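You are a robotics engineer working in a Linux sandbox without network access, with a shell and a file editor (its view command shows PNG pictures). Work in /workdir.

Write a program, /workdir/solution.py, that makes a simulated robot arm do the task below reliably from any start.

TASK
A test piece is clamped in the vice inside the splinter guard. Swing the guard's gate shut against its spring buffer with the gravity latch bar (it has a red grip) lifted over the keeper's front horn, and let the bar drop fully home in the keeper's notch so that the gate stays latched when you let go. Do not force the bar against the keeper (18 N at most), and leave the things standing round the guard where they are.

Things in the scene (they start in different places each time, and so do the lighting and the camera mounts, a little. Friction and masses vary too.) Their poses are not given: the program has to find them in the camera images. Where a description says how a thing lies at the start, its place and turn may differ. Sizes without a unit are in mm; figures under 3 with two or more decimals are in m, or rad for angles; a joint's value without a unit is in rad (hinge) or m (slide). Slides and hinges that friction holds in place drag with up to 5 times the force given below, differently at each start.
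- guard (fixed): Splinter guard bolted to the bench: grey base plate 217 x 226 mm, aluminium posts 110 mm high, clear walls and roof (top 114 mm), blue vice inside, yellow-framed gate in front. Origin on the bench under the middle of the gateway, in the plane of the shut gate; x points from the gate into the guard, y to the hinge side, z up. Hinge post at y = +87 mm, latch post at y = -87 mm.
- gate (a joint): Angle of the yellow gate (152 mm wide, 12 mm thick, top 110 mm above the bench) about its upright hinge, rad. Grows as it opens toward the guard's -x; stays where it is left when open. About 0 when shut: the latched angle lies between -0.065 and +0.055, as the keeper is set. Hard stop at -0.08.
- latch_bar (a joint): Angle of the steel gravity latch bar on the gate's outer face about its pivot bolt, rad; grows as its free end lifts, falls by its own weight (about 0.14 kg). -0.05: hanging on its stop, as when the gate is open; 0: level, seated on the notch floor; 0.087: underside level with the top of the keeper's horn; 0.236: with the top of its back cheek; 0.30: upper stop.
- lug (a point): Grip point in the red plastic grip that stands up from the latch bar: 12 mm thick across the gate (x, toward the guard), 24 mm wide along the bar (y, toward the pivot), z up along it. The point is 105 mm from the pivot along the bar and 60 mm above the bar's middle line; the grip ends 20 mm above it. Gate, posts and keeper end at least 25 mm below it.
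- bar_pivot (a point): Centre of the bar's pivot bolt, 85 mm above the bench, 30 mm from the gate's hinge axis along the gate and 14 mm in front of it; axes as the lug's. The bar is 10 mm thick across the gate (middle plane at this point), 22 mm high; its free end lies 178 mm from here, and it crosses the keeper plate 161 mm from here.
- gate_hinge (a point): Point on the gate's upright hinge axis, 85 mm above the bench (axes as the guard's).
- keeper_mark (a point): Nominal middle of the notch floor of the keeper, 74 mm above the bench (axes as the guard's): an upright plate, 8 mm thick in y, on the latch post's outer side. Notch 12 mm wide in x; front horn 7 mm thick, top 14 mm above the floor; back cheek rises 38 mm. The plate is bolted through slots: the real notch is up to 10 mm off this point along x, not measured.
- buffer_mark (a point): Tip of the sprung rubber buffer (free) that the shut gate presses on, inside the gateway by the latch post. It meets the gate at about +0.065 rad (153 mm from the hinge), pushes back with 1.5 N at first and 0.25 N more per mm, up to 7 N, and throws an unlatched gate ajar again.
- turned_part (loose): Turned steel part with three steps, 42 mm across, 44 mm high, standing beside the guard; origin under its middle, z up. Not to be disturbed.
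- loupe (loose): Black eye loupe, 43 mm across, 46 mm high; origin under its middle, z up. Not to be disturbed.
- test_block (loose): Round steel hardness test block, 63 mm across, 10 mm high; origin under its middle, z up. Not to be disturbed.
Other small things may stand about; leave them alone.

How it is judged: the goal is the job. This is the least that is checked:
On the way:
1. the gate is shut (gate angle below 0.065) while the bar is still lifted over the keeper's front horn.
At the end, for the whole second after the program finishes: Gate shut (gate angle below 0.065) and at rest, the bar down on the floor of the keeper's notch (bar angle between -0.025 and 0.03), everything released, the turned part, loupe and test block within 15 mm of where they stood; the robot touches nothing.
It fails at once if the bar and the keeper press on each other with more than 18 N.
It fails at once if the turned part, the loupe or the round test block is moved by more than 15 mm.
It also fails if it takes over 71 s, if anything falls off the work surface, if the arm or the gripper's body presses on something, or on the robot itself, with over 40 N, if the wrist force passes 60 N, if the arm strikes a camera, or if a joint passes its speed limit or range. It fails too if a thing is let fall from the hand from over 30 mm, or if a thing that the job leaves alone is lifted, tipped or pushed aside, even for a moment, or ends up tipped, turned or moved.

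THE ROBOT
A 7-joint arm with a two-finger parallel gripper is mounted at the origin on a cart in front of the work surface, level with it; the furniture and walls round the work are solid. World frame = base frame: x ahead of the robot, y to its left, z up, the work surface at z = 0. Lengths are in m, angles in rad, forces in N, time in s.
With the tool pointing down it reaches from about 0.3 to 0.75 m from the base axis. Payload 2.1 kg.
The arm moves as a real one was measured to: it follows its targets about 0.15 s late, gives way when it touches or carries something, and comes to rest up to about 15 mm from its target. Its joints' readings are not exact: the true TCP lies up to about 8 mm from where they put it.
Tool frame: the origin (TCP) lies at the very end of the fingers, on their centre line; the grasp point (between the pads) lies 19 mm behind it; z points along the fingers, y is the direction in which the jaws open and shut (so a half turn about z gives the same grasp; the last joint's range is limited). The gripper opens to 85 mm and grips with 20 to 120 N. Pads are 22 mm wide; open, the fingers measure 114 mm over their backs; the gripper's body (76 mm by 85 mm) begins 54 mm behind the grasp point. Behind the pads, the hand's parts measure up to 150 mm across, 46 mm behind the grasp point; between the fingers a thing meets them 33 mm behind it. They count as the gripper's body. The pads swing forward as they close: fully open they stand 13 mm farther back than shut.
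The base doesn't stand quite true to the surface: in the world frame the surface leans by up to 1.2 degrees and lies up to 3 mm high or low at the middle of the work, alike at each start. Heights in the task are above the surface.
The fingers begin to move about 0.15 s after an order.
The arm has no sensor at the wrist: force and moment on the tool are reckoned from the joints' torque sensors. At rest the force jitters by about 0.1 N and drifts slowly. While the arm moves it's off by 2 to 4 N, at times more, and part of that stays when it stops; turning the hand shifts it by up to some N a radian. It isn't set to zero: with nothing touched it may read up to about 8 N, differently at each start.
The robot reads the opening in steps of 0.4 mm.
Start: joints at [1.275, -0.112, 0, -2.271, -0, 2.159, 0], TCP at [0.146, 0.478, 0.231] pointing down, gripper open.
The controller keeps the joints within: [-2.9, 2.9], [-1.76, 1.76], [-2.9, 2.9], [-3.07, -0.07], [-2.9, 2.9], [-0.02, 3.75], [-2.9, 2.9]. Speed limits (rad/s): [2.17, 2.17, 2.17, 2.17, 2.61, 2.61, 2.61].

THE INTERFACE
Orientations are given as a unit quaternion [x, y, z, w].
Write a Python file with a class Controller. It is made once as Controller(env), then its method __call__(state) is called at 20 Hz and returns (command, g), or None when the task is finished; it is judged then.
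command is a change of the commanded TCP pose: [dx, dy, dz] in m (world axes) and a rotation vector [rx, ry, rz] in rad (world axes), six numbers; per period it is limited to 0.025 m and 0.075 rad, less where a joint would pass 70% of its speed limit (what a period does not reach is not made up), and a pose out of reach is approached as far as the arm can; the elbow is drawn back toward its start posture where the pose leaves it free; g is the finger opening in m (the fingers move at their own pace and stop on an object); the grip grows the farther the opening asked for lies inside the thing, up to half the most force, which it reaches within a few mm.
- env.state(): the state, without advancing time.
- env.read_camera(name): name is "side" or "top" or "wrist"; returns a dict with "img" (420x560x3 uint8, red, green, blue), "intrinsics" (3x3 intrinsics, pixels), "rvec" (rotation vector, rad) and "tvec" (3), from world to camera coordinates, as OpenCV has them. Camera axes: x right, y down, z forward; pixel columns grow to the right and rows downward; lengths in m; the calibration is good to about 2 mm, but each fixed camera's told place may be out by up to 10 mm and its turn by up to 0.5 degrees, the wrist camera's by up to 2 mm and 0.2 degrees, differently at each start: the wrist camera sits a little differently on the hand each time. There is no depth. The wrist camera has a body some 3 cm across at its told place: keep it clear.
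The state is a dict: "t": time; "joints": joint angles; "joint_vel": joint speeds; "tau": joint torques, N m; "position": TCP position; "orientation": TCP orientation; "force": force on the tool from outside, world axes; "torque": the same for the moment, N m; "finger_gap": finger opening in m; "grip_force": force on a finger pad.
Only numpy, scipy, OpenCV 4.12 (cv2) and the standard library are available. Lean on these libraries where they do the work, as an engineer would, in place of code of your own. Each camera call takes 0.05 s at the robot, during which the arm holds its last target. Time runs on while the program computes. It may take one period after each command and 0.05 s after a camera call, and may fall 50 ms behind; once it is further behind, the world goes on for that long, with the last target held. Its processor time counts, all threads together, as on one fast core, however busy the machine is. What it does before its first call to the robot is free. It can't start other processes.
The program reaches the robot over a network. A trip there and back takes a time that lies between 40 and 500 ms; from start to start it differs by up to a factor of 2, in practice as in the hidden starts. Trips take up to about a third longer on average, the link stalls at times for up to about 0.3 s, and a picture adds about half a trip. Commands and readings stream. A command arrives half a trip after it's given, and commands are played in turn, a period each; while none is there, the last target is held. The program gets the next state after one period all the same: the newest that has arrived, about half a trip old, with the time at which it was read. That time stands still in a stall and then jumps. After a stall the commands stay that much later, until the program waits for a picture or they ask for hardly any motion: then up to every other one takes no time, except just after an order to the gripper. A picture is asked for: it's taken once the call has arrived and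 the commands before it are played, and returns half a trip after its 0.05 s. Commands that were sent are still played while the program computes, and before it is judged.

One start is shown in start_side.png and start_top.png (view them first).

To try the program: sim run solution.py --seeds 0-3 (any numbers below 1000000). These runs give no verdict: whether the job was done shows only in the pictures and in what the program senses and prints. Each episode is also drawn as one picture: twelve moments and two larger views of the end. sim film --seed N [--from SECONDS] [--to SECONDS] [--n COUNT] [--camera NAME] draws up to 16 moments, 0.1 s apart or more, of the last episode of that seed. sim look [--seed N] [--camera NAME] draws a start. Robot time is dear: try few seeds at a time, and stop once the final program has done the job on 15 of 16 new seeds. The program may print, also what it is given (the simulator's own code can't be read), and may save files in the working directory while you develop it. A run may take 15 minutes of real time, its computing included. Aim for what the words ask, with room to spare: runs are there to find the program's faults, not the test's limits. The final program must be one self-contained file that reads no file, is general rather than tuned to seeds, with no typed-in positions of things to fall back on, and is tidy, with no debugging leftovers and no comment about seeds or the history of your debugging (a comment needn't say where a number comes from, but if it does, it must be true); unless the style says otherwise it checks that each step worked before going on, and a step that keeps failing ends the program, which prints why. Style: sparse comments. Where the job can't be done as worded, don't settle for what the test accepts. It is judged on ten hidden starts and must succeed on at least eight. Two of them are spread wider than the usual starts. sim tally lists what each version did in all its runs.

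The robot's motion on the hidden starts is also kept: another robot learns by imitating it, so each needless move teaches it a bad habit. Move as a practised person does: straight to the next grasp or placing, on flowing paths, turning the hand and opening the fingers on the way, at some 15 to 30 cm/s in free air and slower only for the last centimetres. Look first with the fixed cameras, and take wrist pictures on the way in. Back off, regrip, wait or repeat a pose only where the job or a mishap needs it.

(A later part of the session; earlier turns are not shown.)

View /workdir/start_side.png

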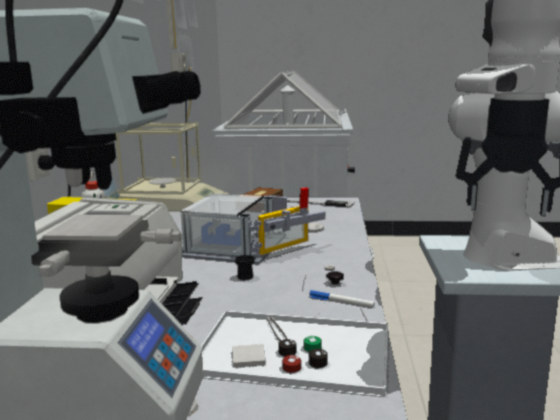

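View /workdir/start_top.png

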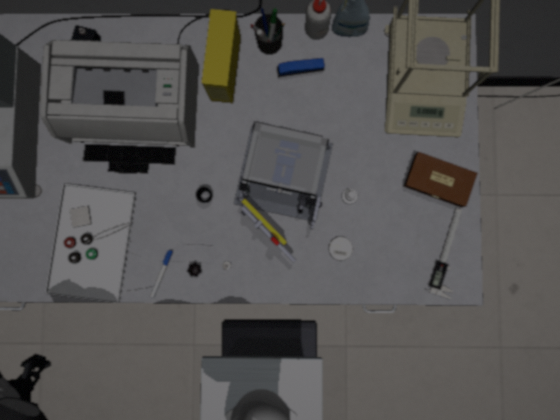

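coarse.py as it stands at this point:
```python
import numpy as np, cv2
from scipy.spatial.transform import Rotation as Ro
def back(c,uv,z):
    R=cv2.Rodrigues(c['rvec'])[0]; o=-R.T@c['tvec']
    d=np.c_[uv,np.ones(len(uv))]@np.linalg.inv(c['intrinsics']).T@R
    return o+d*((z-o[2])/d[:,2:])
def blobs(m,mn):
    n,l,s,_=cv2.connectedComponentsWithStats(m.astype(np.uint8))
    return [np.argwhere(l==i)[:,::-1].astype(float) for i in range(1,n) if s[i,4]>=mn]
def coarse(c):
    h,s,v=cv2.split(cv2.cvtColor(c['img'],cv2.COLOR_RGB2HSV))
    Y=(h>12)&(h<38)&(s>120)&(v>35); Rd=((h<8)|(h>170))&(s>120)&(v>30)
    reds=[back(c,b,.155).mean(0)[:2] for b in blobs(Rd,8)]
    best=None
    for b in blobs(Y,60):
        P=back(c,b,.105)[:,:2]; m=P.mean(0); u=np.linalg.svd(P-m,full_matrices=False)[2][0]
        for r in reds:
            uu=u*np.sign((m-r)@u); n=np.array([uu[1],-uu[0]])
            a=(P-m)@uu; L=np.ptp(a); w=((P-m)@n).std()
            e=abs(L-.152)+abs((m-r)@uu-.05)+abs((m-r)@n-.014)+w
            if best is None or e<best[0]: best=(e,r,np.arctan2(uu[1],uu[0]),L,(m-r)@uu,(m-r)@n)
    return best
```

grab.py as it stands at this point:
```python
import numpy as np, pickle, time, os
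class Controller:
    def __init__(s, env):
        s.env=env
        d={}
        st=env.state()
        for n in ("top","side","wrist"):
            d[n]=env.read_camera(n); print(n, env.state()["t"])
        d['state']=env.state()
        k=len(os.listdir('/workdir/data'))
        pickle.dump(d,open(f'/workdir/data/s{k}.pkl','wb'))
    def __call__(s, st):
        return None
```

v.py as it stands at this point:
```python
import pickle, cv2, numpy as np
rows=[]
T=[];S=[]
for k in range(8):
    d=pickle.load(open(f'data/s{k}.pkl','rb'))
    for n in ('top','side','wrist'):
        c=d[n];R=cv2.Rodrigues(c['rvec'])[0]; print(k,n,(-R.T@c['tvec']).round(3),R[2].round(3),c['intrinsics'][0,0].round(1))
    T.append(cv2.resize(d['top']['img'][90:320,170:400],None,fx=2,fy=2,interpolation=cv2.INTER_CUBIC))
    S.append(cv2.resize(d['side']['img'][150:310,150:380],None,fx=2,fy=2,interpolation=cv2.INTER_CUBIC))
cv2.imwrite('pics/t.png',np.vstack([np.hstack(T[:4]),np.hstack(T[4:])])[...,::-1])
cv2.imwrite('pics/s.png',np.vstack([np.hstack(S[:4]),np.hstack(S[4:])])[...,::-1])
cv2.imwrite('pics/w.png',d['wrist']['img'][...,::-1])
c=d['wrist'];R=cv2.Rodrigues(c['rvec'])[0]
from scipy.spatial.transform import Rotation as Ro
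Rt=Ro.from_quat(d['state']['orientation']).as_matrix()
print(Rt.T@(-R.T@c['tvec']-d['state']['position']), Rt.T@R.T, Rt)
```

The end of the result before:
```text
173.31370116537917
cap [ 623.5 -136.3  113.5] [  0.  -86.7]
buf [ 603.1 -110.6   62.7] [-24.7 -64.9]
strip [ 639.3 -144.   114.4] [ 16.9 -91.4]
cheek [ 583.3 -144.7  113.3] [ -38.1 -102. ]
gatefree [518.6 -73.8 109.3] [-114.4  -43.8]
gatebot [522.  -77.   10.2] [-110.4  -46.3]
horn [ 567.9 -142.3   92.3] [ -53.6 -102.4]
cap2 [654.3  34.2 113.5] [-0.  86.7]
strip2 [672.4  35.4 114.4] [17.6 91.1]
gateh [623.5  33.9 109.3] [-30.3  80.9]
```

```bash
cd /workdir; cat > cal.py <<'E'
from coarse import *; import pickle, itertools
from scipy.optimize import least_squares
from scipy.ndimage import map_coordinates
np.set_printoptions(precision=2,suppress=True,linewidth=200)
D0=dict(g0=.007,g1=.159,gt=.006,gb=.010,cx=.030,cy=.087,hy=.087,cz=.1135,cs=.010,sx=.047,sw=.003,sl=.091,sz=.116,rb=.030,rr=.002,rt=.006,rw=.012,rtop=.080,cb=.110)
def box(x,y,z): return np.array(list(itertools.product(x,y,z)))
def rbox(x,y,z,r):
    s=np.array([r,-r]);x,y,z=map(np.array,(x,y,z))
    return np.vstack([box(x,y+s,z+s),box(x+s,y,z+s),box(x+s,y+s,z)])
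def parts(q,D):
    T=Ro.from_rotvec([q[5],q[6],0]); G=T*Ro.from_euler('z',q[3]); U=T*Ro.from_euler('z',q[4]); B=Ro.from_euler('x',.05)
    g=lambda P:q[:3]+G.apply(P-[0,0,.085]); u=lambda P:q[:3]+U.apply(P-[0,D['hy'],.085]); b=lambda P:g(B.apply(P)+[-.014,-.03,.085])
    cs=D['cs']
    return [('r',b(rbox((-D['rt'],D['rt']),(-.105-D['rw'],-.105+D['rw']),(D['rb'],D['rtop']),D['rr']))),
     ('o',b(box((-.006,.006),(-.178,.012),(-.011,.011)))),('o',g(box((-.028,-.002),(-.095,-.078),(.07,.115)))),
     ('y',g(box((-D['gt'],D['gt']),(-D['g1'],-D['g0']),(D['gb'],.110))))]+[
     ('k',u(box((D['cx']-cs,D['cx']+cs),(s*D['cy']-cs,s*D['cy']+cs),(D['cb'],D['cz'])))) for s in(-1,1)]+[
     ('k',u(box((D['sx']-D['sw'],D['sx']+D['sw']),(-D['sl'],D['sl']),(.110,D['sz']))))]
def proj(c,P): return cv2.projectPoints(P,c['rvec'],c['tvec'],c['intrinsics'],None)[0][:,0]
def feats(c):
    im=cv2.GaussianBlur(c['img'].astype(np.float32),(0,0),.7);r,g,b=cv2.split(im)
    return dict(y=np.clip((np.minimum(r,g)-b)/(r+10)/.6,0,1),r=np.clip((r-1.3*np.maximum(g,b))/(r+10)/.6,0,1),k=-np.log(np.clip(im.max(2),15,90)))
def match(c,F,q,D,rng):
    out=[];occ=np.zeros((420,560),np.uint8)
    occ[:]=cv2.dilate(c['hand'],np.ones((7,7)))
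    for j,(k,P) in enumerate(parts(q,D)):
        uv=proj(c,P);h=cv2.convexHull(uv.astype(np.float32),returnPoints=False)[:,0]
        if k!='o':
          for a,b in zip(h,np.roll(h,-1)):
            e=uv[b]-uv[a];L=np.linalg.norm(e)
            if L<5: continue
            n=np.array([e[1],-e[0]])/L
            if n@(uv[a]-uv.mean(0))<0:n=-n
            for t in np.linspace(2/L,1-2/L,int(np.clip(L/2,2,14))):
                p=uv[a]+t*e
                if not(3<p[0]<556 and 3<p[1]<416) or occ[int(p[1]),int(p[0])]:continue
                s=np.arange(-rng,rng+.1,.25);S=p+s[:,None]*n
                f=map_coordinates(F[k],S.T[::-1],order=1,mode='nearest');gr=f[:-8]-f[8:];i=gr.argmax()
                if gr[i]<.25 or i in(0,len(gr)-1):continue
                out.append((j,a,b,*(p+s[i+4]*n),np.sign(n@[e[1],-e[0]])))
        if k in'ro':
            m=np.zeros_like(occ);cv2.fillConvexPoly(m,uv[h].round().astype(np.int32),1);occ|=cv2.dilate(m,np.ones((5,5)))
    return np.array(out)
def res(c,M,q,D):
    UV=[proj(c,P) for k,P in parts(q,D)];off=np.cumsum([0]+[len(u) for u in UV]);UV=np.vstack(UV)
    j=off[M[:,0].astype(int)];A=UV[j+M[:,1].astype(int)];B=UV[j+M[:,2].astype(int)];e=B-A;d=M[:,3:5]-A
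    return (e[:,1]*d[:,0]-e[:,0]*d[:,1])/np.linalg.norm(e,axis=1)*M[:,5]
V=[];Q=[]
for k in(0,1):
    top,pics,log=pickle.load(open(f'data/e{k}.pkl','rb'))
    hand=(np.max([cv2.medianBlur(c['img'].max(2),5) for c in pics],0)<75).astype(np.uint8);hand[:250]=0
    e,r,yaw,*_=coarse(pics[1]);u=np.array([np.cos(yaw),np.sin(yaw)]);n=np.array([u[1],-u[0]])
    q=np.r_[r+.138*u+.014*n,.085,yaw-np.pi/2,0,0,0]
    F=feats(pics[1]);best=[]
    for a in np.arange(.1,1.5,.02):
        q[4]=q[3]+a;PP=parts(q,D0);P=np.vstack([PP[4][1].mean(0),np.linspace(PP[6][1][1],PP[6][1][7],12)[:5]])
        best.append((map_coordinates(cv2.GaussianBlur(F['k'],(0,0),3),proj(pics[1],P).T[::-1],order=1,mode='nearest')@[5,1,1,1,1,1],a))
    q[4]=q[3]+max(best)[1];Q.append(q)
    for c in pics: c['hand']=hand;V.append((k,c,feats(c)))
keys=[k for k in D0 if k not in('cy','cb')];x=np.r_[Q[0],Q[1],[D0[k] for k in keys],np.zeros(3*12)];x0=x.copy();nk=len(keys)
def un(x,i,k):
    q=x[7*k:7*k+7].copy();q[:3]+=x[14+nk+3*i:14+nk+3*i+3];return q,{**D0,**dict(zip(keys,x[14:14+nk]))}
for rng in(14,10,6,4,3):
    M=[match(c,F,*un(x,i,k),rng) for i,(k,c,F) in enumerate(V)]
    w=1e5 if rng>8 else 1/.003
    f=lambda x:np.r_[np.concatenate([res(c,M[i],*un(x,i,k)) for i,(k,c,F) in enumerate(V)]),(x-x0)[14:14+nk]*w,x[14+nk:]/.0007]
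    x=least_squares(f,x,loss='soft_l1' if rng>5 else 'cauchy',f_scale=.7,x_scale=.001,max_nfev=12).x
    print(rng,np.median(abs(f(x))))
print(x[:7]*1e3,x[7:14]*1e3,{k:round(float(v)*1e3,1) for k,v in zip(keys,x[14:])},x[14+nk:].reshape(-1,3)*1e3,sep='\n')
O=[]
for i in(1,4,7,9):
    k,c,F=V[i];im=cv2.resize(c['img'],None,fx=2,fy=2)[:,:900].copy()
    for kk,P in parts(*un(x,i,k)):
        cv2.polylines(im,[(cv2.convexHull(((proj(c,P)+.5)*2-.5).astype(np.float32))*16).astype(np.int32)],True,(0,255,0),1,cv2.LINE_AA,4)
    for m in M[i]: cv2.circle(im,tuple(((m[3:5]+.5)*2).astype(int).tolist()),1,(255,0,255),-1)
    O.append(im)
cv2.imwrite('pics/a.png',np.vstack([np.hstack(O[:2]),np.hstack(O[2:])])[...,::-1])
E
time python cal.py
```

View /workdir/pics/a.png

```text
14 0.5597976386753687
10 0.4608370516108108
6 0.20216484979282073
4 0.21918423047974175
3 0.23742915559390354
[ 629.17   39.99   85.09 -767.54  480.29   -9.7     4.1 ]
[  666.26    13.01    85.03 -1050.82   323.72   -11.35     3.27]
{'g0': 9.3, 'g1': 159.1, 'gt': 5.5, 'gb': 13.5, 'cx': 29.4, 'hy': 87.0, 'cz': 113.5, 'cs': 10.6, 'sx': 47.0, 'sw': 3.0, 'sl': 91.0, 'sz': 116.0, 'rb': 27.8, 'rr': 2.2, 'rt': 5.6, 'rw': 11.4, 'rtop': 78.6}
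[[ 0.46  0.07  0.1 ]
 [ 0.5  -0.1   0.1 ]
 [ 0.04 -0.03 -0.68]
 [-0.27 -0.19  0.08]
 [-0.41  0.19 -0.11]
 [-0.09  0.05  0.07]
 [ 1.08  0.25  0.17]
 [ 0.93  0.13  0.68]
 [ 0.33  0.39 -0.01]
 [-0.16 -0.1  -0.11]
 [-0.75 -0.36 -0.35]
 [-0.47 -0.71 -0.04]]

real	0m42.828s
user	0m53.833s
sys	0m0.415s
```

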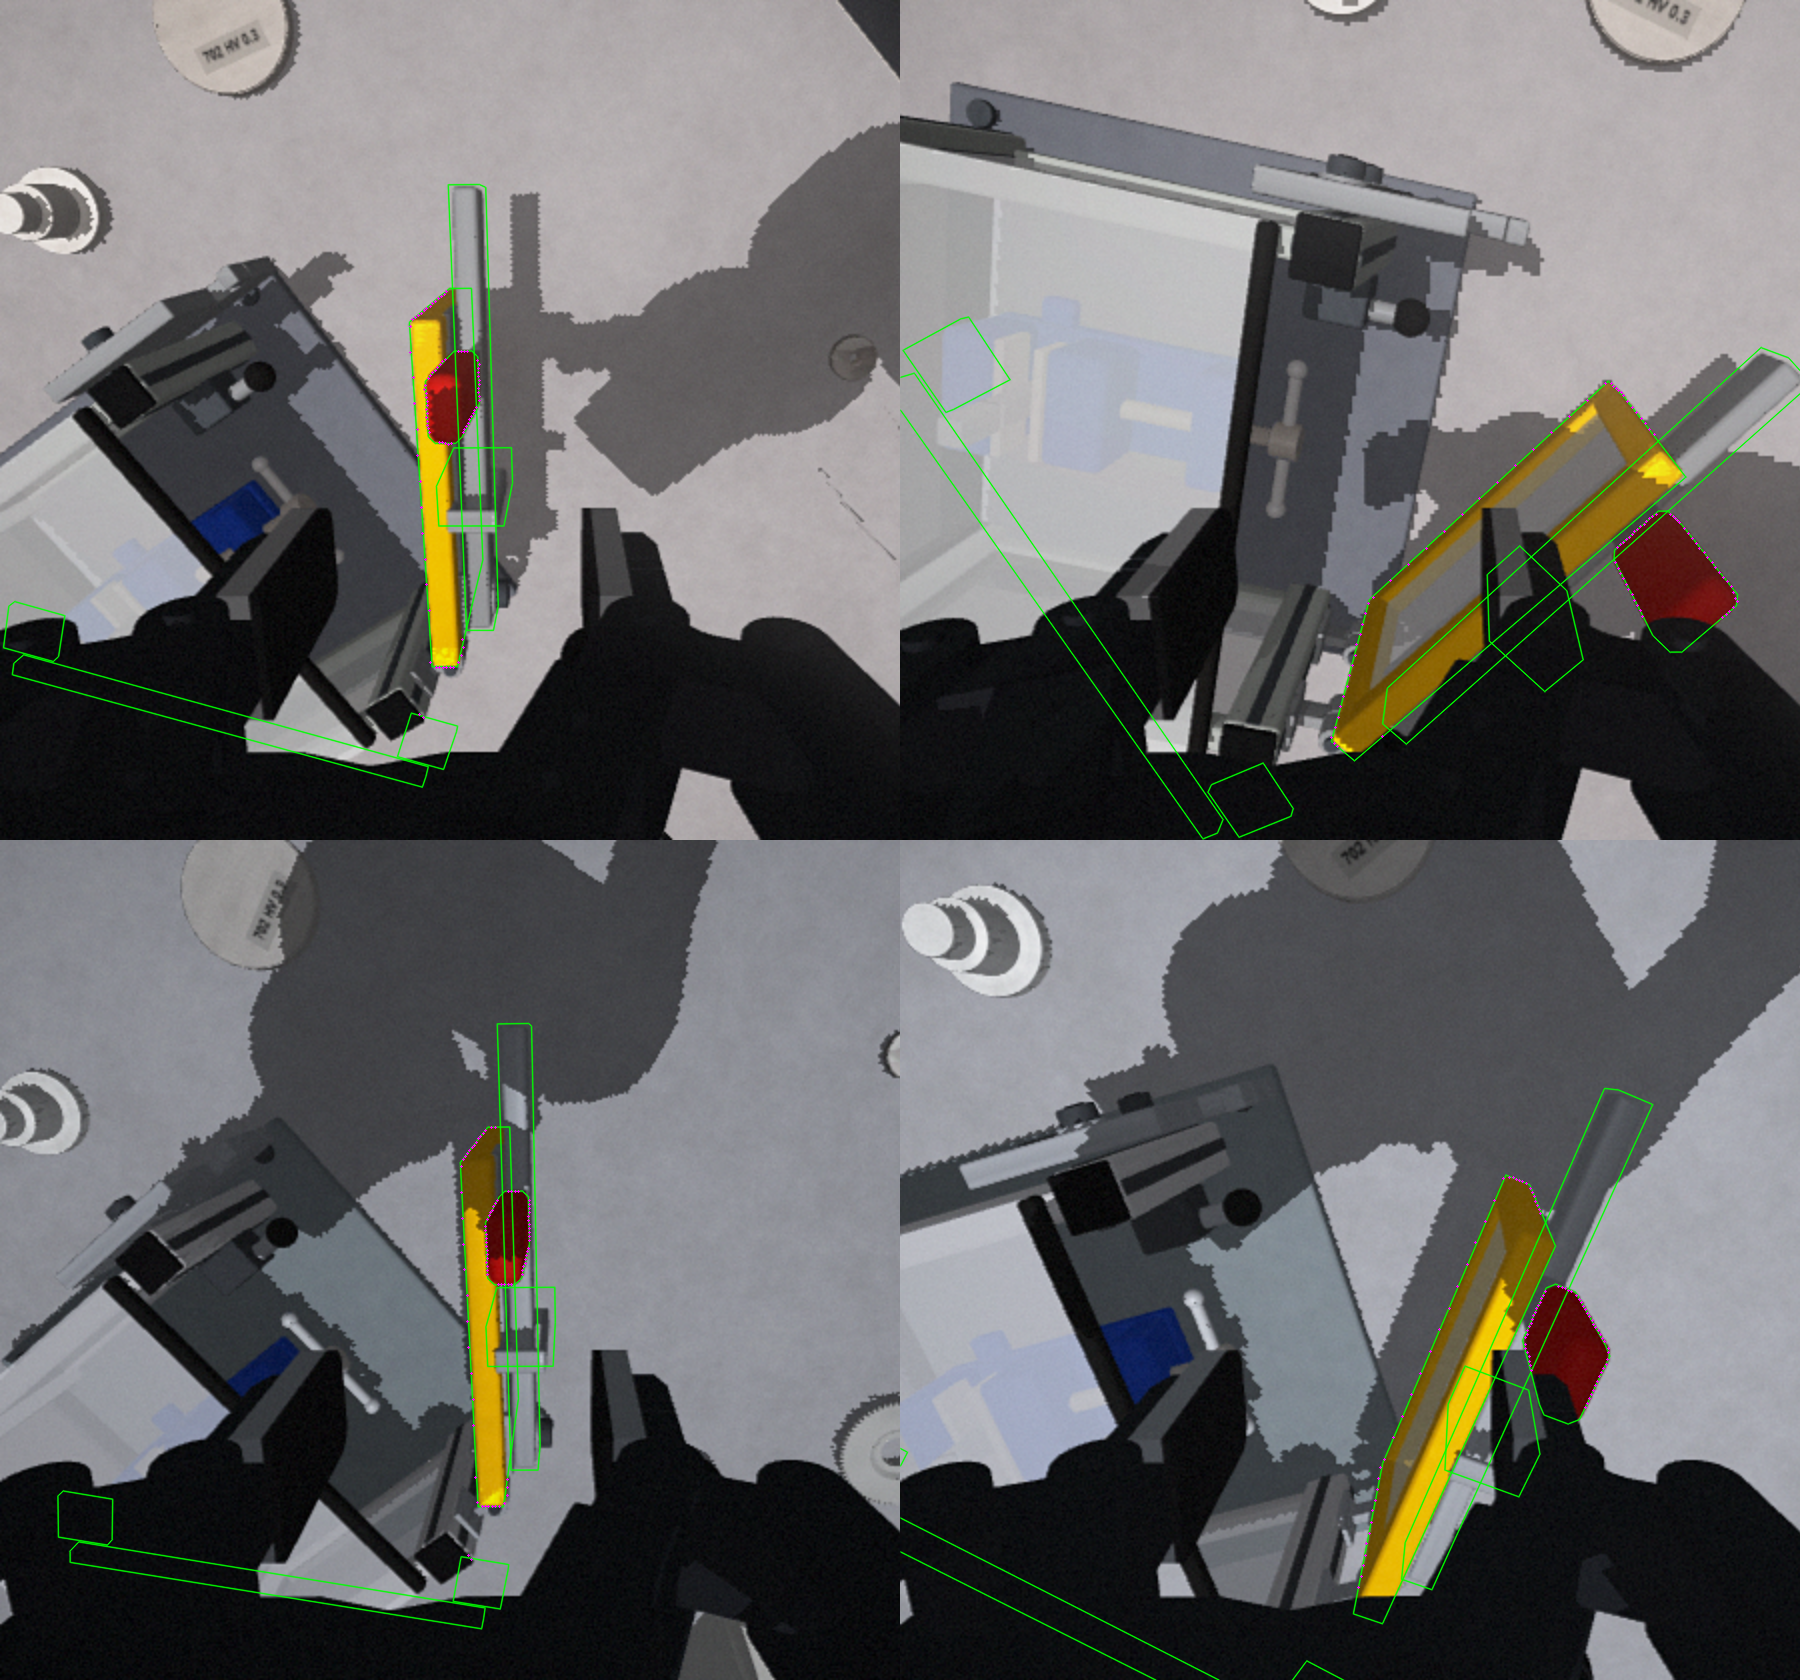

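```bash
cd /workdir; python - <<'E'
s=open('cal.py').read()
a=s.index("    for a in np.arange(.1,1.5");b=s.index("    q[4]=q[3]+max")
s=s[:a]+"""    th=cv2.GaussianBlur(cv2.morphologyEx(F['k'],cv2.MORPH_TOPHAT,np.ones((15,15))),(0,0),2)
    for a in np.arange(.1,1.5,.02):
        q[4]=q[3]+a;PP=parts(q,D0);P=np.linspace(PP[6][1][[1,5]].mean(0),PP[6][1][[3,7]].mean(0),40)
        best.append((map_coordinates(th,proj(pics[1],P).T[::-1],order=1).mean(),a))
    print(sorted(best)[-8:])
"""+s[b:]
s=s.replace("(-.095,-.078),(.07,.115)","(-.085,-.068),(.07,.115)")
open('cal.py','w').write(s)
E
python cal.py
```

View /workdir/pics/a.png

```text
[(np.float32(0.40990973), np.float64(0.6200000000000001)), (np.float32(0.4177901), np.float64(0.44000000000000006)), (np.float32(0.422608), np.float64(0.5000000000000001)), (np.float32(0.49129447), np.float64(0.5200000000000001)), (np.float32(0.6019454), np.float64(0.54)), (np.float32(0.7078264), np.float64(0.6000000000000001)), (np.float32(0.8652689), np.float64(0.56)), (np.float32(0.9264803), np.float64(0.5800000000000001))]
[(np.float32(0.48534536), np.float64(0.54)), (np.float32(0.49436885), np.float64(0.56)), (np.float32(0.53921384), np.float64(0.5800000000000001)), (np.float32(0.59918296), np.float64(0.6000000000000001)), (np.float32(0.6604314), np.float64(0.6200000000000001)), (np.float32(0.75723076), np.float64(0.68)), (np.float32(0.8668375), np.float64(0.6400000000000001)), (np.float32(0.9422253), np.float64(0.66))]
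14 0.6581141543740952
10 0.5989877391559483
6 0.2239729328746276
4 0.23847391034624105
3 0.24685451540239348
[ 629.08   39.92   84.97 -767.94 -185.29  -10.3     4.81]
[  666.09    12.92    85.69 -1050.81  -387.82   -11.09     3.69]
{'g0': 9.2, 'g1': 159.0, 'gt': 5.4, 'gb': 13.4, 'cx': 27.5, 'hy': 87.2, 'cz': 110.8, 'cs': 9.2, 'sx': 44.0, 'sw': 2.5, 'sl': 91.8, 'sz': 113.7, 'rb': 27.8, 'rr': 2.2, 'rt': 5.5, 'rw': 11.4, 'rtop': 78.7}
[[ 0.36 -0.03  0.31]
 [ 0.36 -0.19  0.46]
 [-0.1  -0.11 -0.18]
 [-0.09 -0.02  0.05]
 [-0.29  0.21 -0.16]
 [-0.07  0.16 -0.29]
 [ 0.73  0.23  0.24]
 [ 0.77  0.11  0.37]
 [ 0.06  0.41  0.29]
 [-0.03 -0.06 -0.35]
 [-0.51 -0.34 -0.85]
 [-0.35 -0.47 -0.94]]
```

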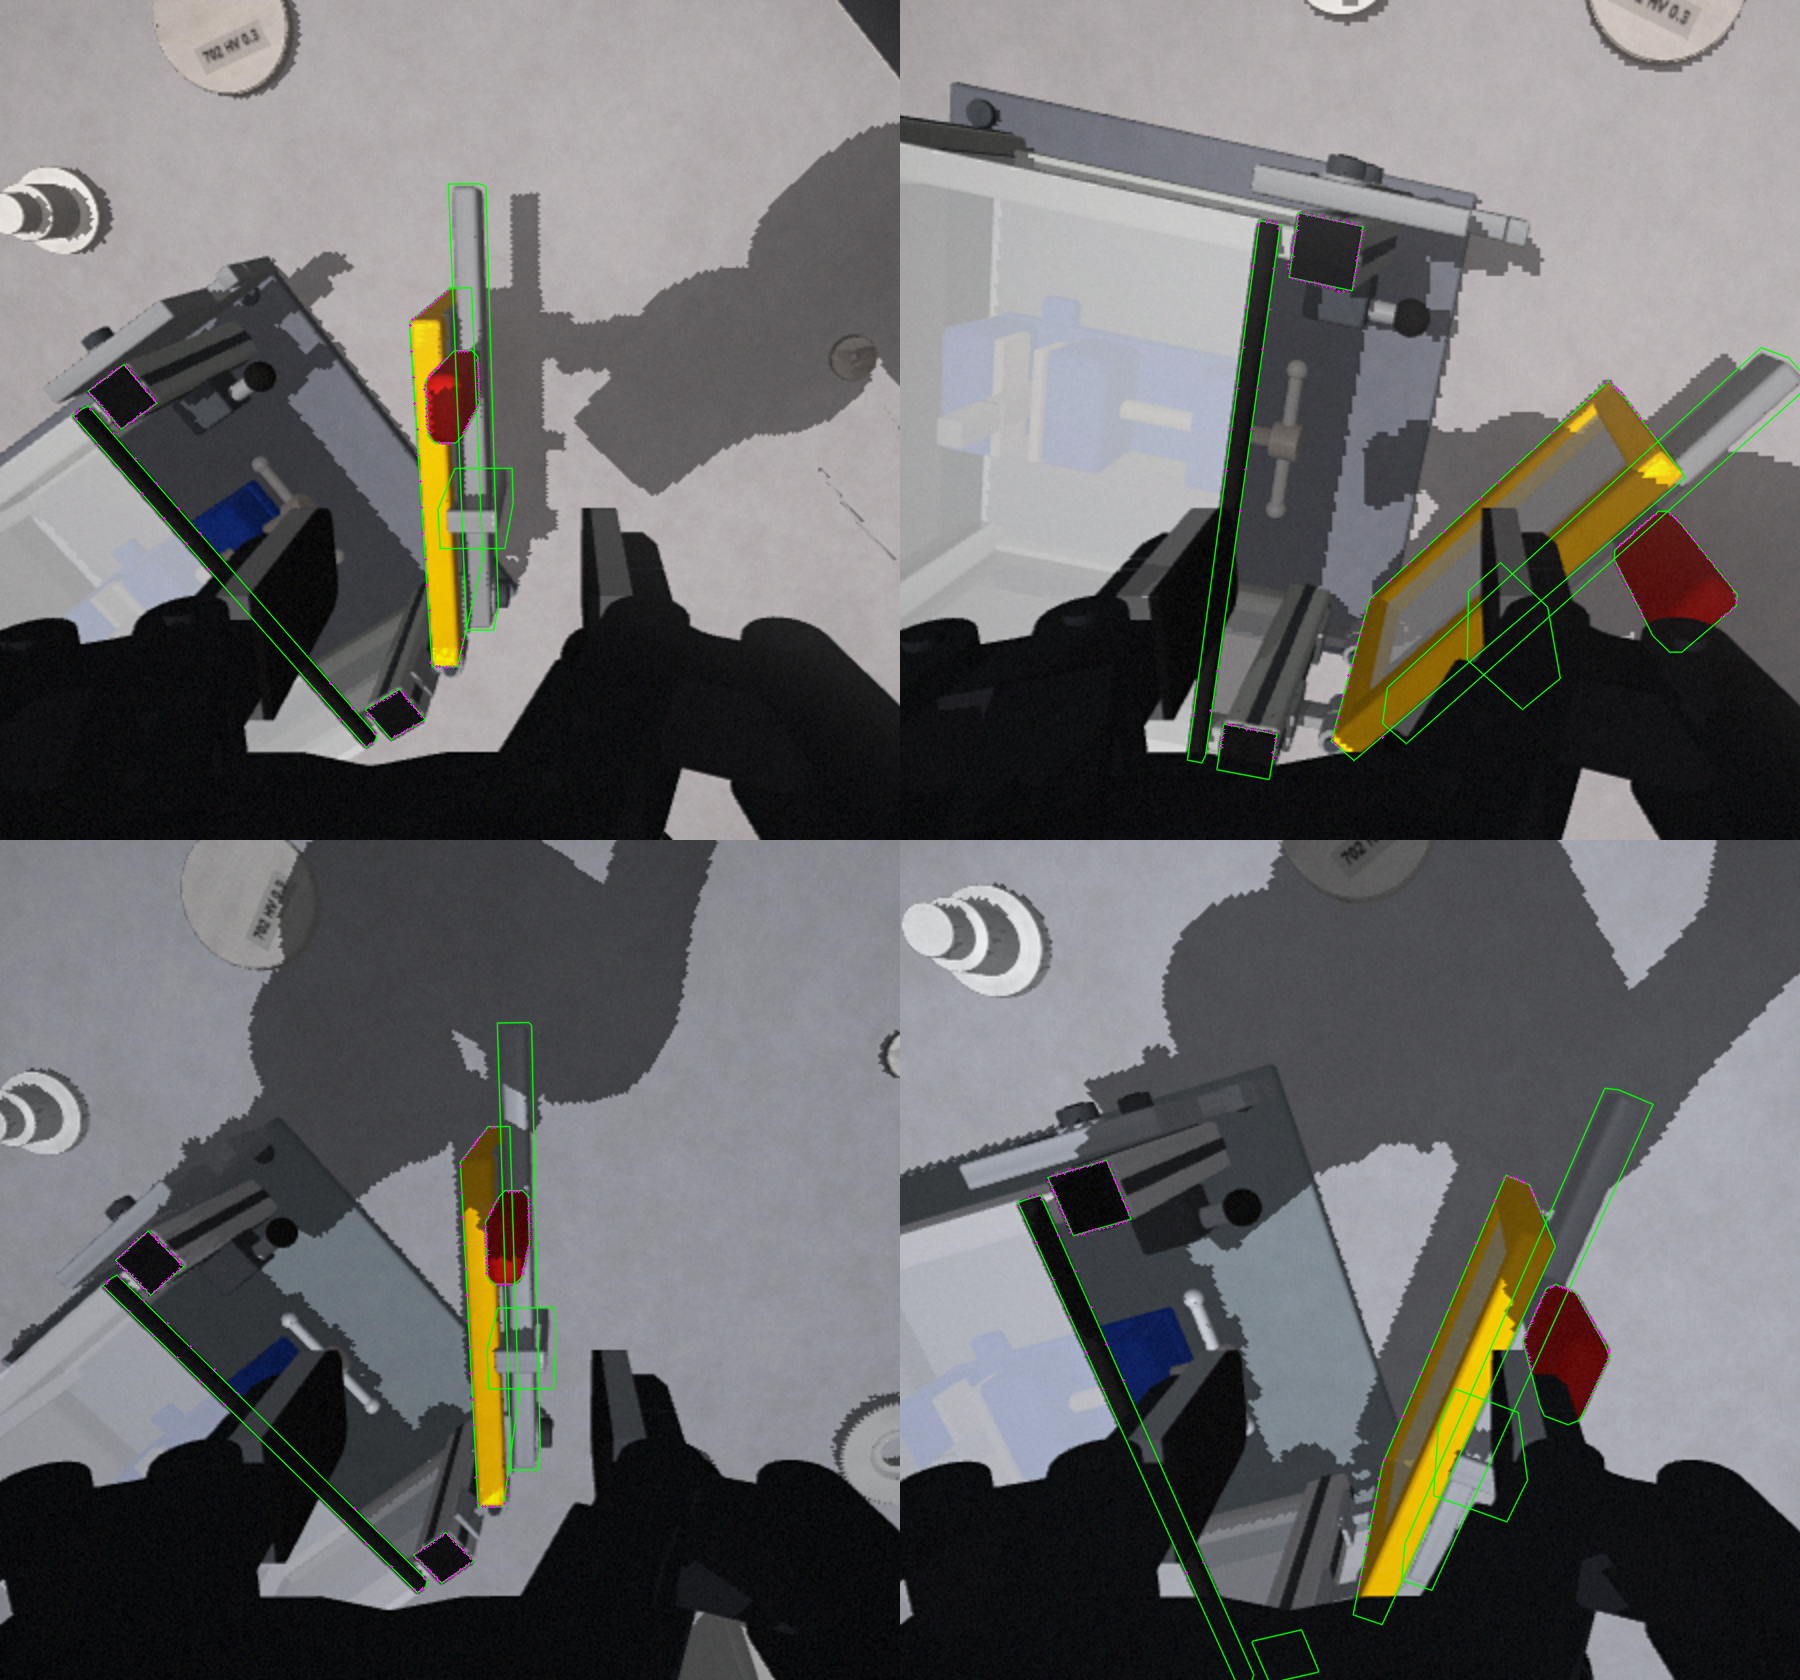

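```bash
cd /workdir; cat > vision.txt <<'E'
"""Shut and latch the splinter guard's gate.

The top camera finds the gate and one wrist picture fixes its pose. The hand pinches the red grip,
lifts the bar, swings the gate until the bar touches the keeper's back cheek, and sets the bar
down in the notch.
"""
from itertools import product
from typing import NamedTuple

import cv2
import numpy as np
from scipy.ndimage import map_coordinates
from scipy.optimize import least_squares
from scipy.spatial.transform import Rotation

DT = 0.05
UP = np.array([0.0, 0.0, 1.0])

# Guard and gate frames have their origin on the hinge axis, the bar's frame at its pivot.
HINGE_HEIGHT = 0.085
PIVOT = np.array([-0.014, -0.030, 0.0])
LUG = np.array([0.0, -0.105, 0.060])
BAR_HANGING = -0.05
BAR_CARRIED = 0.16
GATE_SHUT = 0.065

JAWS_OPEN = 0.085


class Failure(Exception):
    pass


def box(x, y, z):
    return np.array(list(product(x, y, z)))


def chamfered_box(x, y, z, chamfer):
    cut = np.array([chamfer, -chamfer])
    return np.vstack([box(x, y + cut, z + cut), box(x + cut, y, z + cut), box(x + cut, y + cut, z)])


GRIP = chamfered_box((-0.0055, 0.0055), (-0.1164, -0.0936), (0.0278, 0.0787), 0.0022)
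BAR = box((-0.006, 0.006), (-0.178, 0.012), (-0.011, 0.011))
BAR_GUIDE = box((-0.028, -0.002), (-0.085, -0.068), (-0.015, 0.030))
GATE_FRAME = box((-0.0054, 0.0054), (-0.159, -0.0092), (-0.0716, 0.025))
HINGE_POST_CAP = box((0.0183, 0.0367), (-0.0094, 0.009), (0.025, 0.0258))
LATCH_POST_CAP = HINGE_POST_CAP - [0.0, 0.174, 0.0]
ROOF_TRIM = box((0.0415, 0.0465), (-0.179, 0.0046), (0.025, 0.0287))


def turn(axis, angle):
    return Rotation.from_euler(axis, angle)


class Scene(NamedTuple):
    """Hinge point, lean of the bench, headings of guard and gate, and the bar's angle."""
    x: float
    y: float
    z: float
    lean_x: float
    lean_y: float
    guard_yaw: float
    gate_yaw: float
    bar: float

    @property
    def gate(self):
        return self.guard_yaw - self.gate_yaw

    def posed(self, gate, bar):
        return self._replace(gate_yaw=self.guard_yaw - gate, bar=bar)

    def frame(self, part):
        origin = np.array(self[:3])
        yaw = self.guard_yaw if part == "guard" else self.gate_yaw
        axes = Rotation.from_rotvec([self.lean_x, self.lean_y, 0.0]) * turn("z", yaw)
        if part == "bar":
            return origin + axes.apply(PIVOT), axes * turn("x", -self.bar)
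        return origin, axes

    def to_world(self, part, points):
        origin, axes = self.frame(part)
        return origin + axes.apply(points)

    def from_world(self, part, points):
        origin, axes = self.frame(part)
        return axes.apply(points - origin, inverse=True)


class Picture:
    # Frame, corners and colour of each outline; those that hide the gate frame come first.
    PARTS = [("bar", GRIP, "red"), ("bar", BAR, None), ("gate", BAR_GUIDE, None),
             ("gate", GATE_FRAME, "yellow"), ("guard", HINGE_POST_CAP, "black"),
             ("guard", LATCH_POST_CAP, "black"), ("guard", ROOF_TRIM, "black")]
    OPEN_HAND = np.array([(0, 280), (80, 252), (128, 252), (128, 362), (300, 362), (328, 252),
                          (380, 252), (560, 345), (560, 420), (0, 420)], np.int32)

    def __init__(self, shot):
        self.intrinsics = shot["intrinsics"]
        self.axes = cv2.Rodrigues(shot["rvec"])[0]
        self.centre = -self.axes.T @ shot["tvec"]
        r, g, b = cv2.split(cv2.GaussianBlur(shot["img"].astype(np.float32), (0, 0), 0.7))
        full = 0.6 * (r + 10)
        self.maps = {"yellow": np.clip((np.minimum(r, g) - b) / full, 0, 1),
                     "red": np.clip((r - 1.3 * np.maximum(g, b)) / full, 0, 1),
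                     "black": -np.log(np.clip(np.maximum(r, np.maximum(g, b)), 15, 90))}

    def project(self, points):
        pixels = (points - self.centre) @ (self.intrinsics @ self.axes).T
        return pixels[..., :2] / pixels[..., 2:]

    def point_at_height(self, pixel, height):
        ray = self.axes.T @ np.linalg.solve(self.intrinsics, [*pixel, 1.0])
        return self.centre + ray * (height - self.centre[2]) / ray[2]

    @staticmethod
    def sample(image, pixels, mode="constant"):
        return map_coordinates(image, [pixels[..., 1], pixels[..., 0]], order=1, mode=mode)

    def sample_turned(self, image, origin, yaws, points):
        """Image values at the points, turned about the upright through origin: a row per yaw."""
        turned = points @ turn("z", yaws).as_matrix().transpose(0, 2, 1)
        return self.sample(image, self.project(origin + turned))

    def find_gate(self):
        """Rough scene from a red blob with a yellow rail beside it; the guard's yaw is left open."""
        grip = Scene(0, 0, 0, 0, 0, 0, 0, BAR_HANGING).to_world("bar", GRIP.mean(0))
        rail = np.linspace([0, -0.155, 0.022], [0, -0.012, 0.022], 30) - grip
        beside = np.array([0.025, 0.0, 0.0])
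        yaws = np.arange(-np.pi, np.pi, 0.02)
        yellow = cv2.GaussianBlur(self.maps["yellow"], (0, 0), 1.0)
        _, _, stats, centres = cv2.connectedComponentsWithStats(np.uint8(self.maps["red"] > 0.4))
        best, scene = 0.25, None
        for centre in centres[1:][stats[1:, cv2.CC_STAT_AREA] >= 8]:
            spot = self.point_at_height(centre, HINGE_HEIGHT + grip[2])
            on, left, right = (self.sample_turned(yellow, spot, yaws, rail + side * beside).mean(1)
                               for side in (0, 1, -1))
            score = on - np.maximum(left, right)
            if score.max() > best:
                best, yaw = score.max(), yaws[score.argmax()]
                scene = Scene(*(spot - turn("z", yaw).apply(grip)), 0, 0, yaw, yaw, BAR_HANGING)
        return scene

    def find_guard(self, scene):
        """Turn the guard about the hinge until its roof trim lies on a thin black line."""
        lines = cv2.morphologyEx(self.maps["black"], cv2.MORPH_TOPHAT, np.ones((15, 15)))
        cv2.fillPoly(lines, [self.OPEN_HAND], 0)
        lines = cv2.GaussianBlur(np.minimum(lines, 0.7), (0, 0), 2.0)
        trim = np.linspace(ROOF_TRIM[[1, 5]].mean(0), ROOF_TRIM[[3, 7]].mean(0), 50)
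        yaws = scene.gate_yaw + np.arange(-0.1, 1.7, 0.01)
        score = np.max([self.sample_turned(lines, scene[:3], yaws, trim + [shift, 0, 0]).mean(1)
                        for shift in (-0.003, 0.0, 0.003)], axis=0)
        return scene._replace(guard_yaw=yaws[score.argmax()])

    def corners(self, scene):
        frames = {part: scene.frame(part) for part in ("bar", "gate", "guard")}
        return [self.project(frames[part][0] + frames[part][1].apply(points))
                for part, points, _ in self.PARTS]

    def match_edges(self, scene, reach):
        """Colour edges near the model's outlines, as rows of (corner, next corner, u, v, part)."""
        hidden = np.zeros(self.maps["red"].shape, np.uint8)
        cv2.fillPoly(hidden, [self.OPEN_HAND], 1)
        offsets = np.arange(-reach, reach + 0.1, 0.25)
        rows, first = [np.empty((0, 5))], 0
        for part, corners in enumerate(self.corners(scene)):
            colour = self.PARTS[part][2]
            hull = cv2.convexHull(corners.astype(np.float32), returnPoints=False)[:, 0]
            for a, b in zip(hull, np.roll(hull, -1)) if colour else ():
                edge = corners[b] - corners[a]
                length = np.linalg.norm(edge)
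                if length < 5:
                    continue
                outward = np.array([edge[1], -edge[0]]) / length
                along = np.linspace(2, length - 2, int(np.clip(length / 2, 2, 20))) / length
                spots = corners[a] + np.outer(along, edge)
                profile = self.sample(self.maps[colour], spots[:, None] + np.outer(offsets, outward), "nearest")
                drop = profile[:, :-8] - profile[:, 8:]
                peak = drop.argmax(1)
                good = (drop.max(1) > 0.25) & (peak > 0) & (peak < drop.shape[1] - 1)
                good &= self.sample(hidden, spots) == 0
                found = spots + np.outer(offsets[peak + 4], outward)
                rows.append([(first + a, first + b, *pixel, part) for pixel in found[good]] or rows[0])
            if colour in ("red", None):
                outline = [corners[hull].round().astype(np.int32)]
                cv2.fillPoly(hidden, outline, 1)
                cv2.polylines(hidden, outline, True, 1, 4)
            first += len(corners)
        return np.vstack(rows)

    def edge_errors(self, scene, matches):
        corners = np.vstack(self.corners(scene))
        start = corners[matches[:, 0].astype(int)]
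        edge = corners[matches[:, 1].astype(int)] - start
        offset = matches[:, 2:4] - start
        return (edge[:, 1] * offset[:, 0] - edge[:, 0] * offset[:, 1]) / np.linalg.norm(edge, axis=1)

    def refine(self, guess, spread):
        """Fit the outlines to the picture, given the guess's uncertainty; None if they do not fit."""
        guess, spread = np.array(guess), np.array(spread)
        change = np.zeros(len(guess))
        scene = Scene(*guess)
        for reach in (11, 7, 4):
            matches = self.match_edges(scene, reach)

            def residuals(c):
                return np.r_[self.edge_errors(Scene(*(guess + c * spread)), matches), c]

            change = least_squares(residuals, change, loss="soft_l1", f_scale=0.7, max_nfev=6).x
            scene = Scene(*(guess + change * spread))
        fitted = matches[np.abs(self.edge_errors(scene, matches)) < 1.2, 4].astype(int)
        colours = [self.PARTS[part][2] for part in fitted]
        enough = all(colours.count(colour) >= 12 for colour in self.maps)
        return scene if enough and len(fitted) > 0.65 * len(matches) else None

E
cat > motion.txt <<'E'

def progress(duration, ramp):
    """Share of a move done after each period: steady speed between two smooth ramps."""
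    t = (np.arange(int(np.ceil(duration / DT))) + 0.5) * DT
    speed = np.sin(np.pi / 2 * np.clip(np.minimum(t, t[-1] + DT / 2 - t) / ramp, 0, 1)) ** 2
    return np.cumsum(speed) / speed.sum()


HAND_IN_BAR = turn("z", np.pi / 2) * turn("x", np.pi)
PAD_SETBACK = 0.019


class Controller:
    def __init__(self, env):
        self.env = env
        self.state = env.state()
        self.target, self.target_axes = self.hand()
        self.jaws = JAWS_OPEN
        self.steps = self.job()

    def __call__(self, state):
        self.state = state
        try:
            return next(self.steps, None)
        except Failure as failure:
            print(f"Stopped: {failure}")
            return None

    def hand(self):
        axes = Rotation.from_quat(self.state["orientation"])
        return self.state["position"] - axes.apply(PAD_SETBACK * UP), axes

    def command(self, point, axes):
        shift = point + axes.apply(PAD_SETBACK * UP) - self.target - self.target_axes.apply(PAD_SETBACK * UP)
        rotation = (axes * self.target_axes.inv()).as_rotvec()
        self.target, self.target_axes = point, axes
        return np.r_[shift, rotation], self.jaws

    def hold(self):
        return self.command(self.target, self.target_axes)

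    def move(self, point, axes, speed, via=None):
        start, start_axes = self.target, self.target_axes
        via = (start + point) / 2 if via is None else via
        rotation = (axes * start_axes.inv()).as_rotvec()
        length = np.linalg.norm(via - start) + np.linalg.norm(point - via)
        for s in progress(max(length / speed, np.linalg.norm(rotation) / 1.0) + 0.4, 0.4):
            yield self.command((1 - s) ** 2 * start + 2 * s * (1 - s) * via + s ** 2 * point,
                               Rotation.from_rotvec(s * rotation) * start_axes)

    def job(self):
        rough = Picture(self.env.read_camera("top")).find_gate()
        facing = turn("z", rough.gate_yaw) * HAND_IN_BAR
        facing = Rotation.from_rotvec(0.25 * (self.target_axes * facing.inv()).as_rotvec()) * facing
        yield from self.move(rough.to_world("gate", [-0.014, -0.078, 0.18]), facing, 0.3)
        pic = Picture(self.env.read_camera("wrist"))
        sc = pic.refine(pic.find_guard(pic.find_gate()), (.01, .01, .004, .008, .008, .05, .05, 1e-4))
        print(sc, sc.gate)
        self.sc = sc
        lug = sc.to_world("bar", LUG)
        self.jaws = 0.045
        yield from self.move(lug, sc.frame("bar")[1] * HAND_IN_BAR, 0.18, lug + 0.07 * UP)
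        for _ in range(8):
            yield self.hold()
        print("grasp err", sc.from_world("bar", self.hand()[0]) - LUG)
        self.jaws = 0.004
        for _ in range(20):
            yield self.hold()
        self.held = held = sc.from_world("bar", self.hand()[0]) * [0, 1, 1]
        print("held", held, self.state["finger_gap"], self.state["grip_force"])
        def go(g, b):
            self.gb = g, b
            s = sc.posed(g, b)
            return self.command(s.to_world("bar", held), s.frame("bar")[1] * HAND_IN_BAR)
        self.phase = "swing"
        g0 = sc.gate
        P = progress((g0 - .2) / .5 + .5, .4)
        L = progress(.7, .35)
        for i, s in enumerate(P):
            yield go(g0 + s * (.2 - g0), -.05 + L[min(i, len(L) - 1)] * .23)
        g, b = self.gb
        F = []
        for i in range(14):
            F.append(self.state["force"])
            yield go(g, b)
        f0 = np.mean(F[-5:], 0)
        n = sc.frame("guard")[1].apply([1, 0, 0])
        self.phase = "push"
        while g > -.3 and -(self.state["force"] - f0) @ n < 12:
            g -= .07 * DT
            s = sc.posed(g, BAR_CARRIED)
            b += 0.04 * (s.to_world("bar", held)[2] - self.hand()[0][2]) / .1
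            yield go(g, b)
        for i in range(10):
            yield go(g, b)
        self.extra("wrist")
        self.phase = "lower"
        f1 = self.state["force"]
        while b > -.13 and (self.state["force"] - f1)[2] < 8:
            b -= .12 * DT
            yield go(g, b)
        for i in range(10):
            yield go(g, b)
        self.phase = "relax"
        yield from self.move(self.hand()[0] - .002 * UP, self.target_axes, .1)
        for i in range(6):
            yield self.hold()
        self.jaws = JAWS_OPEN
        while self.state["finger_gap"] < .025:
            yield self.hold()
        self.phase = "up"
        yield from self.move(self.target + .1 * UP, sc.frame("guard")[1] * HAND_IN_BAR, .2)
        pic = Picture(self.env.read_camera("wrist"))
        sc = pic.refine(sc.posed(0, 0), (.002, .002, .002, .004, .004, .01, .05, .05))
        print(sc, sc and sc.gate)
E
cat > logw.txt <<'E'


import pickle, os, time
class _Env:
    def __init__(s, env, o): s.e=env; s.o=o
    def state(s): return s.e.state()
    def read_camera(s,n):
        c=s.e.read_camera(n); s.o.pics.append((n,len(s.o.log),c)); return c
_C=Controller
class Controller(_C):
    def __init__(s,env):
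        s.log=[];s.pics=[];s.phase='';s.gb=(0,0);s.sc=None;s.held=None
        s.fn='/workdir/data/r%03d.pkl'%len([f for f in os.listdir('/workdir/data') if f[0]=='r'])
        super().__init__(_Env(env,s))
    def extra(s,n): s.env.read_camera(n)
    def __call__(s,st):
        r=super().__call__(st)
        g=s.steps;names=[]
        while g is not None and hasattr(g,'gi_code'): names.append(g.gi_code.co_name); g=g.gi_yieldfrom
        s.log.append((st,s.target,s.target_axes.as_quat(),s.phase or '/'.join(names[1:3]),s.gb,s.jaws))
        if r is None:
            print(s.fn,'t',st['t']); pickle.dump((s.log,s.pics,s.sc and tuple(s.sc),s.held),open(s.fn,'wb'))
        return r
E
cat vision.txt motion.txt > solution.py; cat solution.py logw.txt > dev.py
cat > tv.py <<'E'
from solution import *; import pickle,time
np.set_printoptions(precision=3,suppress=True,linewidth=200)
for k in range(8):
    t=time.process_time();s=Picture(pickle.load(open(f'data/s{k}.pkl','rb'))['top']).find_gate();print(np.array(s),s.to_world('bar',LUG),time.process_time()-t)
for k in (0,1):
    top,pics,log=pickle.load(open(f'data/e{k}.pkl','rb'))
    for c in pics[:3]:
        t=time.process_time();p=Picture(c);g=p.find_guard(p.find_gate());s=p.refine(g,(.01, .01, .004, .008, .008, .05, .05, 1e-4));print(np.array(g),np.array(s),time.process_time()-t)
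E
OMP_NUM_THREADS=1 python tv.py
```

```text
[ 0.666  0.016  0.085  0.     0.    -1.042 -1.042 -0.05 ] [ 0.54  -0.042  0.14 ] 0.03850139199999991
[ 0.616  0.055  0.085  0.     0.    -0.762 -0.762 -0.05 ] [ 0.511 -0.035  0.14 ] 0.016100608999999988
[ 0.611  0.043  0.085  0.     0.    -1.082 -1.082 -0.05 ] [ 0.483 -0.01   0.14 ] 0.02009654999999999
[ 0.575  0.05   0.085  0.     0.    -0.902 -0.902 -0.05 ] [ 0.458 -0.024  0.14 ] 0.020825870999999996
[ 0.55   0.024  0.085  0.     0.    -1.082 -1.082 -0.05 ] [ 0.422 -0.029  0.14 ] 0.03115096500000003
[ 0.485  0.088  0.085  0.     0.    -0.302 -0.302 -0.05 ] [ 0.431 -0.039  0.14 ] 0.027143485000000078
[ 0.58   0.058  0.085  0.     0.    -0.662 -0.662 -0.05 ] [ 0.485 -0.042  0.14 ] 0.03189975300000003
[ 0.636  0.069  0.085  0.     0.    -1.382 -1.382 -0.05 ] [0.498 0.057 0.14 ] 0.028400132000000022
[ 0.633  0.039  0.085  0.     0.    -0.192 -0.782 -0.05 ] [ 0.629  0.04   0.086 -0.006  0.007 -0.185 -0.767 -0.05 ] 0.10416252800000003
[ 0.635  0.037  0.085  0.     0.    -0.212 -0.802 -0.05 ] [ 0.629  0.04   0.086 -0.006  0.005 -0.185 -0.767 -0.05 ] 0.08870770200000011
[ 0.633  0.039  0.085  0.     0.    -0.832 -0.782 -0.05 ] None 0.09843987700000012
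[ 0.67   0.013  0.085  0.     0.    -0.392 -1.062 -0.05 ] [ 0.667  0.013  0.086 -0.008  0.007 -0.388 -1.051 -0.05 ] 0.08413887300000011
[ 0.67   0.013  0.085  0.     0.    -0.392 -1.062 -0.05 ] [ 0.667  0.013  0.086 -0.01   0.005 -0.389 -1.051 -0.05 ] 0.086251662
[ 0.671  0.01   0.085  0.     0.    -0.932 -1.082 -0.05 ] None 0.08732977499999994
```

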